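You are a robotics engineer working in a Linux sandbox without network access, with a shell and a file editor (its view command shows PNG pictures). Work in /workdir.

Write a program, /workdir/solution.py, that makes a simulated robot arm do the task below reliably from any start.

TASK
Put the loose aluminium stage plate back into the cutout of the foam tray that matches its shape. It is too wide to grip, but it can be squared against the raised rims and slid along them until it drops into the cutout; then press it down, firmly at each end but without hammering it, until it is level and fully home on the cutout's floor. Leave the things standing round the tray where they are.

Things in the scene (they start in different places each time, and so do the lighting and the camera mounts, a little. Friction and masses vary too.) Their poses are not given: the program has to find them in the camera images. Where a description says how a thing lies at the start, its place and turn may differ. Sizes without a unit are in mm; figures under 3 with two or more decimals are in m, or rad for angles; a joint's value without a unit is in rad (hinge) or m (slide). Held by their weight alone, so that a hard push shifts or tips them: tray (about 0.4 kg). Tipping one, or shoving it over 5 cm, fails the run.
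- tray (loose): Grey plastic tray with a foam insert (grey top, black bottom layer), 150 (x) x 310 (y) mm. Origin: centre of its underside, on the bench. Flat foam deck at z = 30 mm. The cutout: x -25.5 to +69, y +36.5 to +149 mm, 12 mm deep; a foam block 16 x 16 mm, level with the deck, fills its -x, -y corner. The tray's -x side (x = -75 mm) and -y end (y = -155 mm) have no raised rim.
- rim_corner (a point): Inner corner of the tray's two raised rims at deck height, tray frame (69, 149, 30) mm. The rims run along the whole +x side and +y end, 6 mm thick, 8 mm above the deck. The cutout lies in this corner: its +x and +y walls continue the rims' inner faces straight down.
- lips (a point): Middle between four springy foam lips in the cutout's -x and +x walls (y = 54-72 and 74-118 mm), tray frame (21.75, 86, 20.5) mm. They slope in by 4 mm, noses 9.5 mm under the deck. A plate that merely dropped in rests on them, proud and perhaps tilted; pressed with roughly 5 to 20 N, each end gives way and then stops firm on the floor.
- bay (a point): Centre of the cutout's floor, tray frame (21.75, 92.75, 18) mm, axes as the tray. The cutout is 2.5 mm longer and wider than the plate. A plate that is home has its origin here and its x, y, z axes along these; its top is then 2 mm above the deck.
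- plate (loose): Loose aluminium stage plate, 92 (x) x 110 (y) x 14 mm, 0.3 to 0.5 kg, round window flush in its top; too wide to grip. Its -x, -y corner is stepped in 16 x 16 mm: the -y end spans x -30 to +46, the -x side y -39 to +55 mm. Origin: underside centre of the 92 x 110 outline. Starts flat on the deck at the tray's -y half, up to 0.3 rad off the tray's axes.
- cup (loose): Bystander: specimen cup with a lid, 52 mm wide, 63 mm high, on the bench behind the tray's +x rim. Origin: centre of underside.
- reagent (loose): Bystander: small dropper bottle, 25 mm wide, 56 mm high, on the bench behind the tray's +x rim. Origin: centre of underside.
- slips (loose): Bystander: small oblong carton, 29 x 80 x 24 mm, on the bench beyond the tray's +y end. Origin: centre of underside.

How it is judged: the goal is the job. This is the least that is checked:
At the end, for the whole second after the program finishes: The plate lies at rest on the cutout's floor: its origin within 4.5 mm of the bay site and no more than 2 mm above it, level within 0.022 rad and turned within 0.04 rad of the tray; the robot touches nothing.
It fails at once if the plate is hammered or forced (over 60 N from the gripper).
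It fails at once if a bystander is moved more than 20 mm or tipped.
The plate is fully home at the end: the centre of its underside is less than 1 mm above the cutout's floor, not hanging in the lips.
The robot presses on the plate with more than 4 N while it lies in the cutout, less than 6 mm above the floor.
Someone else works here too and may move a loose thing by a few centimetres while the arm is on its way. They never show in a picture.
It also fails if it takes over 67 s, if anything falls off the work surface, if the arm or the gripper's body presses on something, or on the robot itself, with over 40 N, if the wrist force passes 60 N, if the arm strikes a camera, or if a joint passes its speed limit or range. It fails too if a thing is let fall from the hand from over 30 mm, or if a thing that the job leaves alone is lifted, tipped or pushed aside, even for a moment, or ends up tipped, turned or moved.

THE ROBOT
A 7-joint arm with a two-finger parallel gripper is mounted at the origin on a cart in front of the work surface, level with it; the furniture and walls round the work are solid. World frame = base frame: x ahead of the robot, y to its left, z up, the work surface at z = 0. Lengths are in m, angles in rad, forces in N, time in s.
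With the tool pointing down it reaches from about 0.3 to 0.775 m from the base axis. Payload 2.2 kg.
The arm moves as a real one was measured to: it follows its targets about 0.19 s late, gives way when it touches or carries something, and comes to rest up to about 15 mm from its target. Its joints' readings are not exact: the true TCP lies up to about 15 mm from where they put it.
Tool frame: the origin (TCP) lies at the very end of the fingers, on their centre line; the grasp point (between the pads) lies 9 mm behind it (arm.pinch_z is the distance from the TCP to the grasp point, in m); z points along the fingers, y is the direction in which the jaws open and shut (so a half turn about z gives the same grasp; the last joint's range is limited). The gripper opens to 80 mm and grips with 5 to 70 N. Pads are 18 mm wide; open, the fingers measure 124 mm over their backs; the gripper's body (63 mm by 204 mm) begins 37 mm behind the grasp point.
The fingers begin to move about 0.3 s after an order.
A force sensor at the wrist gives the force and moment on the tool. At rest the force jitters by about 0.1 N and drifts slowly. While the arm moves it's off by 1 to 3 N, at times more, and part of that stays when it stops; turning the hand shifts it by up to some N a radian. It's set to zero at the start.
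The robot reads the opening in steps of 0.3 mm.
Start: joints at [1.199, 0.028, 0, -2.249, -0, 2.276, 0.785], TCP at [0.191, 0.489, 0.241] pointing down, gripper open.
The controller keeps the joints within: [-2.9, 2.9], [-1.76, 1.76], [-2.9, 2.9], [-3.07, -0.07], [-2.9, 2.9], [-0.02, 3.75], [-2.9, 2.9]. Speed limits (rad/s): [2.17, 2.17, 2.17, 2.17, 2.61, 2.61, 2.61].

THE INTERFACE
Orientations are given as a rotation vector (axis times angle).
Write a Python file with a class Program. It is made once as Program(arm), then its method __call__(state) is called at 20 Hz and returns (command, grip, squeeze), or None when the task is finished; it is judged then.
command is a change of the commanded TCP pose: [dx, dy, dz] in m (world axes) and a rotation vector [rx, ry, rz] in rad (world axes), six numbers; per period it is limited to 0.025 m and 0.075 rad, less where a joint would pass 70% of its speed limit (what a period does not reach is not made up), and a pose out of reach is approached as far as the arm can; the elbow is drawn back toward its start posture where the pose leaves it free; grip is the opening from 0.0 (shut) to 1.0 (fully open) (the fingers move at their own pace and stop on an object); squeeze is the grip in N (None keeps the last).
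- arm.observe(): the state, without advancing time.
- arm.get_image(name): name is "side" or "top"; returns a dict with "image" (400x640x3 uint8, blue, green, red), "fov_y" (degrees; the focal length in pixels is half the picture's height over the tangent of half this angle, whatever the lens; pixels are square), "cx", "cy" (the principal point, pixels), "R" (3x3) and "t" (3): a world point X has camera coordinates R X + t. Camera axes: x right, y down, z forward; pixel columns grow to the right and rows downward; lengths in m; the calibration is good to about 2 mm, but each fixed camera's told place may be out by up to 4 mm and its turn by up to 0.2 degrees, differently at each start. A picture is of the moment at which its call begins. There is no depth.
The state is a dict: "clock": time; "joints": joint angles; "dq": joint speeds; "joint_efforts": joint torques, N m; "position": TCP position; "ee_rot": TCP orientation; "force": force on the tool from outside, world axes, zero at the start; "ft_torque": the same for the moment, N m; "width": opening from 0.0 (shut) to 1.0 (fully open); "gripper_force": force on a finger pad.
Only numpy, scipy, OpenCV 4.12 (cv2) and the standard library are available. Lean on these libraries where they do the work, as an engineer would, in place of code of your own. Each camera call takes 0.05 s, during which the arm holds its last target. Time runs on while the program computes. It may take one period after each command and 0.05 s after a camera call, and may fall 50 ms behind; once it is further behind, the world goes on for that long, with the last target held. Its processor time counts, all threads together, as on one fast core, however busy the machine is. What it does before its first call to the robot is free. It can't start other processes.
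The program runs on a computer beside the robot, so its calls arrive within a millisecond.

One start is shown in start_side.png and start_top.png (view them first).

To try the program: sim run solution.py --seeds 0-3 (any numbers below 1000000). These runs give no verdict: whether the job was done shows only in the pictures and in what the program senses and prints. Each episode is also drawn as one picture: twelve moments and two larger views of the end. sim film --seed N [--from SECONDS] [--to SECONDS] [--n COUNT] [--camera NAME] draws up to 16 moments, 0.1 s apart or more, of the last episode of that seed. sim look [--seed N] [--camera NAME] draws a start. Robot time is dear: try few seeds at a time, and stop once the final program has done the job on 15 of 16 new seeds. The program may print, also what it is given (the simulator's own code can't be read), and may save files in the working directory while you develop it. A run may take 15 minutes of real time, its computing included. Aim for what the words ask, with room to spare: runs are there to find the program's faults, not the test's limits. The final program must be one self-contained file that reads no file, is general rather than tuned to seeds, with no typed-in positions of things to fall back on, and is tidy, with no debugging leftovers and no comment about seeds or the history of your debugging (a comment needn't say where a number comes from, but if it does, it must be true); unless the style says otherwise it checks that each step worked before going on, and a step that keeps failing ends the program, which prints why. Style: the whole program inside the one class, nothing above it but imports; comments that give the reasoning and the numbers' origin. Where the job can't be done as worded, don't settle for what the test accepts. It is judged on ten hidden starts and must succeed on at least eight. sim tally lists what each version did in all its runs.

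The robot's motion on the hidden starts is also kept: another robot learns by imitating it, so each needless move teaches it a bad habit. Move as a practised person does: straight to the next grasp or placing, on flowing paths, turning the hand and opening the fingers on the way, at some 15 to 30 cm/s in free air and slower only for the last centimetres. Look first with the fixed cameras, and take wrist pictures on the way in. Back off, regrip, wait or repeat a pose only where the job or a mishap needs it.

View /workdir/start_side.png

View /workdir/start_top.png

```bash
cd /workdir; ls -la; sim --help; sim run --help; sim look --help; sim film --help; nproc; python3 -V
```

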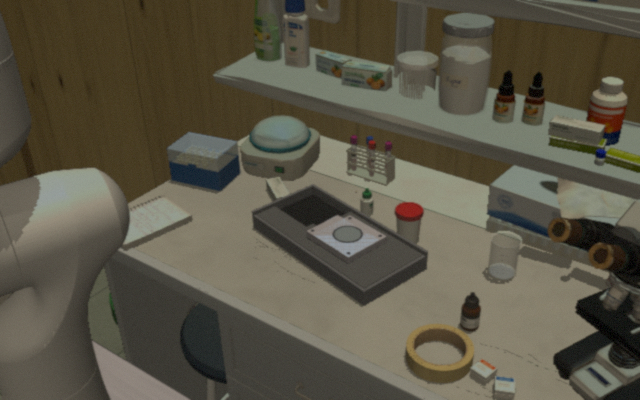

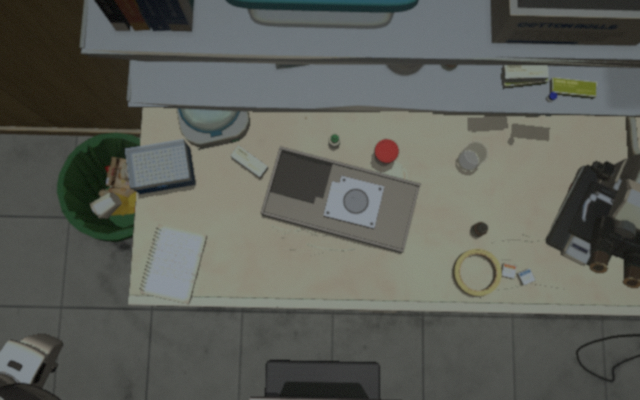

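```text
total 708
drwxr-xr-x  3 agent agent   4096 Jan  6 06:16 .
drwxr-xr-x 23 root  root    4096 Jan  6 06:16 ..
drwxr-xr-x  2 agent agent   4096 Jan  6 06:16 pics
-rw-r--r--  1 agent agent 390291 Jan  1  1970 start_side.png
-rw-r--r--  1 agent agent 318035 Jan  1  1970 start_top.png
usage: sim [-h] {run,look,film,tally} ...

positional arguments:
  {run,look,film,tally}

options:
  -h, --help            show this help message and exit
usage: sim run [-h] [--seeds SEEDS] [--film] program

positional arguments:
  program

options:
  -h, --help     show this help message and exit
  --seeds SEEDS
  --film
usage: sim look [-h] [--seed SEED] [--camera CAMERA]

options:
  -h, --help       show this help message and exit
  --seed SEED
  --camera CAMERA
usage: sim film [-h] [--seed SEED] [--from START] [--to STOP] [--n N]
                [--camera CAMERA]

options:
  -h, --help       show this help message and exit
  --seed SEED
  --from START
  --to STOP
  --n N
  --camera CAMERA
4
Python 3.13.15
```

```bash
cd /workdir; mkdir -p data; cat > grab.py <<'E'
import numpy as np, pickle, os, time
class Program:
    def __init__(s, arm):
        s.arm=arm
        print([a for a in dir(arm) if not a.startswith('_')], arm.pinch_z)
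    def __call__(s, st):
        d={'st':st}
        for n in('top','side'):
            d[n]=s.arm.get_image(n)
        d['top2']=s.arm.get_image('top')
        k=len(os.listdir('/workdir/data'))
        pickle.dump(d,open('/workdir/data/g%02d.pkl'%k,'wb'))
        print(k,st)
        for n in('top','side'):
            c=d[n]; print(n,{a:b for a,b in c.items() if a!='image'}, -np.array(c['R']).T@c['t'])
        return None
E
time sim run grab.py --seeds 0-1; ls data pics
```

```text
seed 0: ran (1.45 s)
  peaks (forces smoothed over 0.04 s; joint_speed as a share of its limit): {'wrist_N': 0.04, 'joint_speed': 0.0}
  printed:
    ['PlanningError', 'get_image', 'observe', 'pinch_z'] 0.0088
    1 {'clock': 0.0, 'joints': array([ 1.19889645e+00,  2.66464588e-02, -1.21792755e-03, -2.24812376e+00,
           -2.82728887e-08,  2.27646434e+00,  7.85406377e-01]), 'dq': array([-0.00285254, -0.00110482, -0.00227487, -0.00028702,  0.00114946,
            0.00371373,  0.0005838 ]), 'joint_efforts': array([  0.15634771, -28.8872932 ,   0.25795319,  20.66261274,
             0.46527902,   2.20231145,  -0.05404401]), 'position': array([0.19151196, 0.48922441, 0.24198217]), 'ee_rot': array([-2.59416614e+00, -1.77033065e+00, -2.22617083e-03]), 'force': array([0., 0., 0.]), 'ft_torque': array([-0.00190081, -0.00122952, -0.00285913]), 'gripper_force': 0.0, 'width': 0.9994285714285716}
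    top {'fov_y': 34.73111438999659, 'cx': 323.91218823733874, 'cy': 195.97214394531542, 'R': array([[ 0.00402608, -0.99998901,  0.00240398],
           [-0.9855518 , -0.00437499, -0.16931777],
           [ 0.16932642, -0.00168756, -0.98555858]]), 't': array([0.04804833, 0.58271468, 1.26638079])} [0.35967033 0.05273427 1.34664089]
    side {'fov_y': 31.53749028608614, 'cx': 324.6682963503268, 'cy': 210.48462516097905, 'R': array([[ 0.5871711 , -0.80924639, -0.01871862],
           [-0.43694772, -0.29740371, -0.84889795],
           [ 0.68140061,  0.5066274 , -0.52822523]]), 't': array([-0.31392306,  0.29809267,  0.94714262])} [-0.3308061  -0.64523564  0.74747868]
seed 1: ran (1.45 s)
  peaks (forces smoothed over 0.04 s; joint_speed as a share of its limit): {'wrist_N': 0.04, 'joint_speed': 0.0}
  printed:
    ['PlanningError', 'get_image', 'observe', 'pinch_z'] 0.0088
    0 {'clock': 0.0, 'joints': array([ 1.19890053e+00,  2.66501944e-02, -1.22361214e-03, -2.24812782e+00,
            1.12319600e-06,  2.27647512e+00,  7.85398320e-01]), 'dq': array([-2.43767115e-03, -5.12096168e-05,  3.13787241e-03,  2.16731160e-03,
            1.50557945e-03,  1.56024647e-03,  1.39660318e-03]), 'joint_efforts': array([  0.1575214 , -28.8785598 ,   0.26215165,  20.67300886,
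             0.47305861,   2.20566568,  -0.05418075]), 'position': array([0.19151278, 0.4892245 , 0.2419794 ]), 'ee_rot': array([-2.59415921e+00, -1.77033677e+00, -2.22941482e-03]), 'force': array([0., 0., 0.]), 'ft_torque': array([ 0.00282141, -0.00645526,  0.00190986]), 'gripper_force': 0.0, 'width': 0.9994285714285716}
    top {'fov_y': 34.73111438999659, 'cx': 323.91218823733874, 'cy': 195.97214394531542, 'R': array([[-0.01919489, -0.99980219,  0.00521003],
           [-0.98926226,  0.01823688, -0.14500893],
           [ 0.14488523, -0.00793752, -0.98941663]]), 't': array([0.04122659, 0.55213598, 1.27741463])} [0.36192011 0.0412887  1.34374513]
    side {'fov_y': 31.53749028608614, 'cx': 324.6682963503268, 'cy': 210.48462516097905, 'R': array([[ 0.59245429, -0.80556564, -0.00786871],
           [-0.45188638, -0.32422258, -0.83107064],
           [ 0.66693074,  0.49592713, -0.5561112 ]]), 't': array([-0.3239249 ,  0.29120986,  0.95479789])} [-0.31327959 -0.64003614  0.77044089]
2 run
data:
g00.pkl
g01.pkl

pics:

real	0m7.096s
user	0m0.045s
sys	0m0.013s
```

```bash
cd /workdir; rm data/*; sed -i "s/k=len(os.listdir('\/workdir\/data'))/k=int(time.time()*1e6)%10**10/; /print/d" grab.py; for i in 0 1 2 3 4 5 6 7 8 9 10 11; do sim run grab.py --seeds $i >/dev/null; mv data/g[0-9]*.pkl data/s$i.pkl; done; ls data pics
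cat > v.py <<'E'
import pickle,cv2,numpy as np
for n,box in(('top',(190,90,470,300)),('side',(200,130,480,340))):
    T=[]
    for i in range(12):
        d=pickle.load(open(f'data/s{i}.pkl','rb'))
        T.append(cv2.resize(d[n]['image'][box[1]:box[3],box[0]:box[2]],None,fx=1.7,fy=1.7,interpolation=cv2.INTER_CUBIC))
    cv2.imwrite(f'm_{n}.png',np.vstack([np.hstack(T[i*4:i*4+4]) for i in range(3)]))
E
python3 v.py
```

View /workdir/m_top.png

View /workdir/m_side.png

```text
data:

pics:
mv: cannot stat 'data/g[0-9]*.pkl': No such file or directory
mv: cannot stat 'data/g[0-9]*.pkl': No such file or directory
mv: cannot stat 'data/g[0-9]*.pkl': No such file or directory
mv: cannot stat 'data/g[0-9]*.pkl': No such file or directory
mv: cannot stat 'data/g[0-9]*.pkl': No such file or directory
mv: cannot stat 'data/g[0-9]*.pkl': No such file or directory
mv: cannot stat 'data/g[0-9]*.pkl': No such file or directory
mv: cannot stat 'data/g[0-9]*.pkl': No such file or directory
mv: cannot stat 'data/g[0-9]*.pkl': No such file or directory
mv: cannot stat 'data/g[0-9]*.pkl': No such file or directory
mv: cannot stat 'data/g[0-9]*.pkl': No such file or directory
mv: cannot stat 'data/g[0-9]*.pkl': No such file or directory
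Traceback (most recent call last):
  File "/workdir/v.py", line 5, in <module>
    d=pickle.load(open(f'data/s{i}.pkl','rb'))
                  ~~~~^^^^^^^^^^^^^^^^^^^^^^^
FileNotFoundError: [Errno 2] No such file or directory: 'data/s0.pkl'
```

```text
The path /workdir/m_top.png does not exist. Please provide a valid path.
```

```text
The path /workdir/m_side.png does not exist. Please provide a valid path.
```

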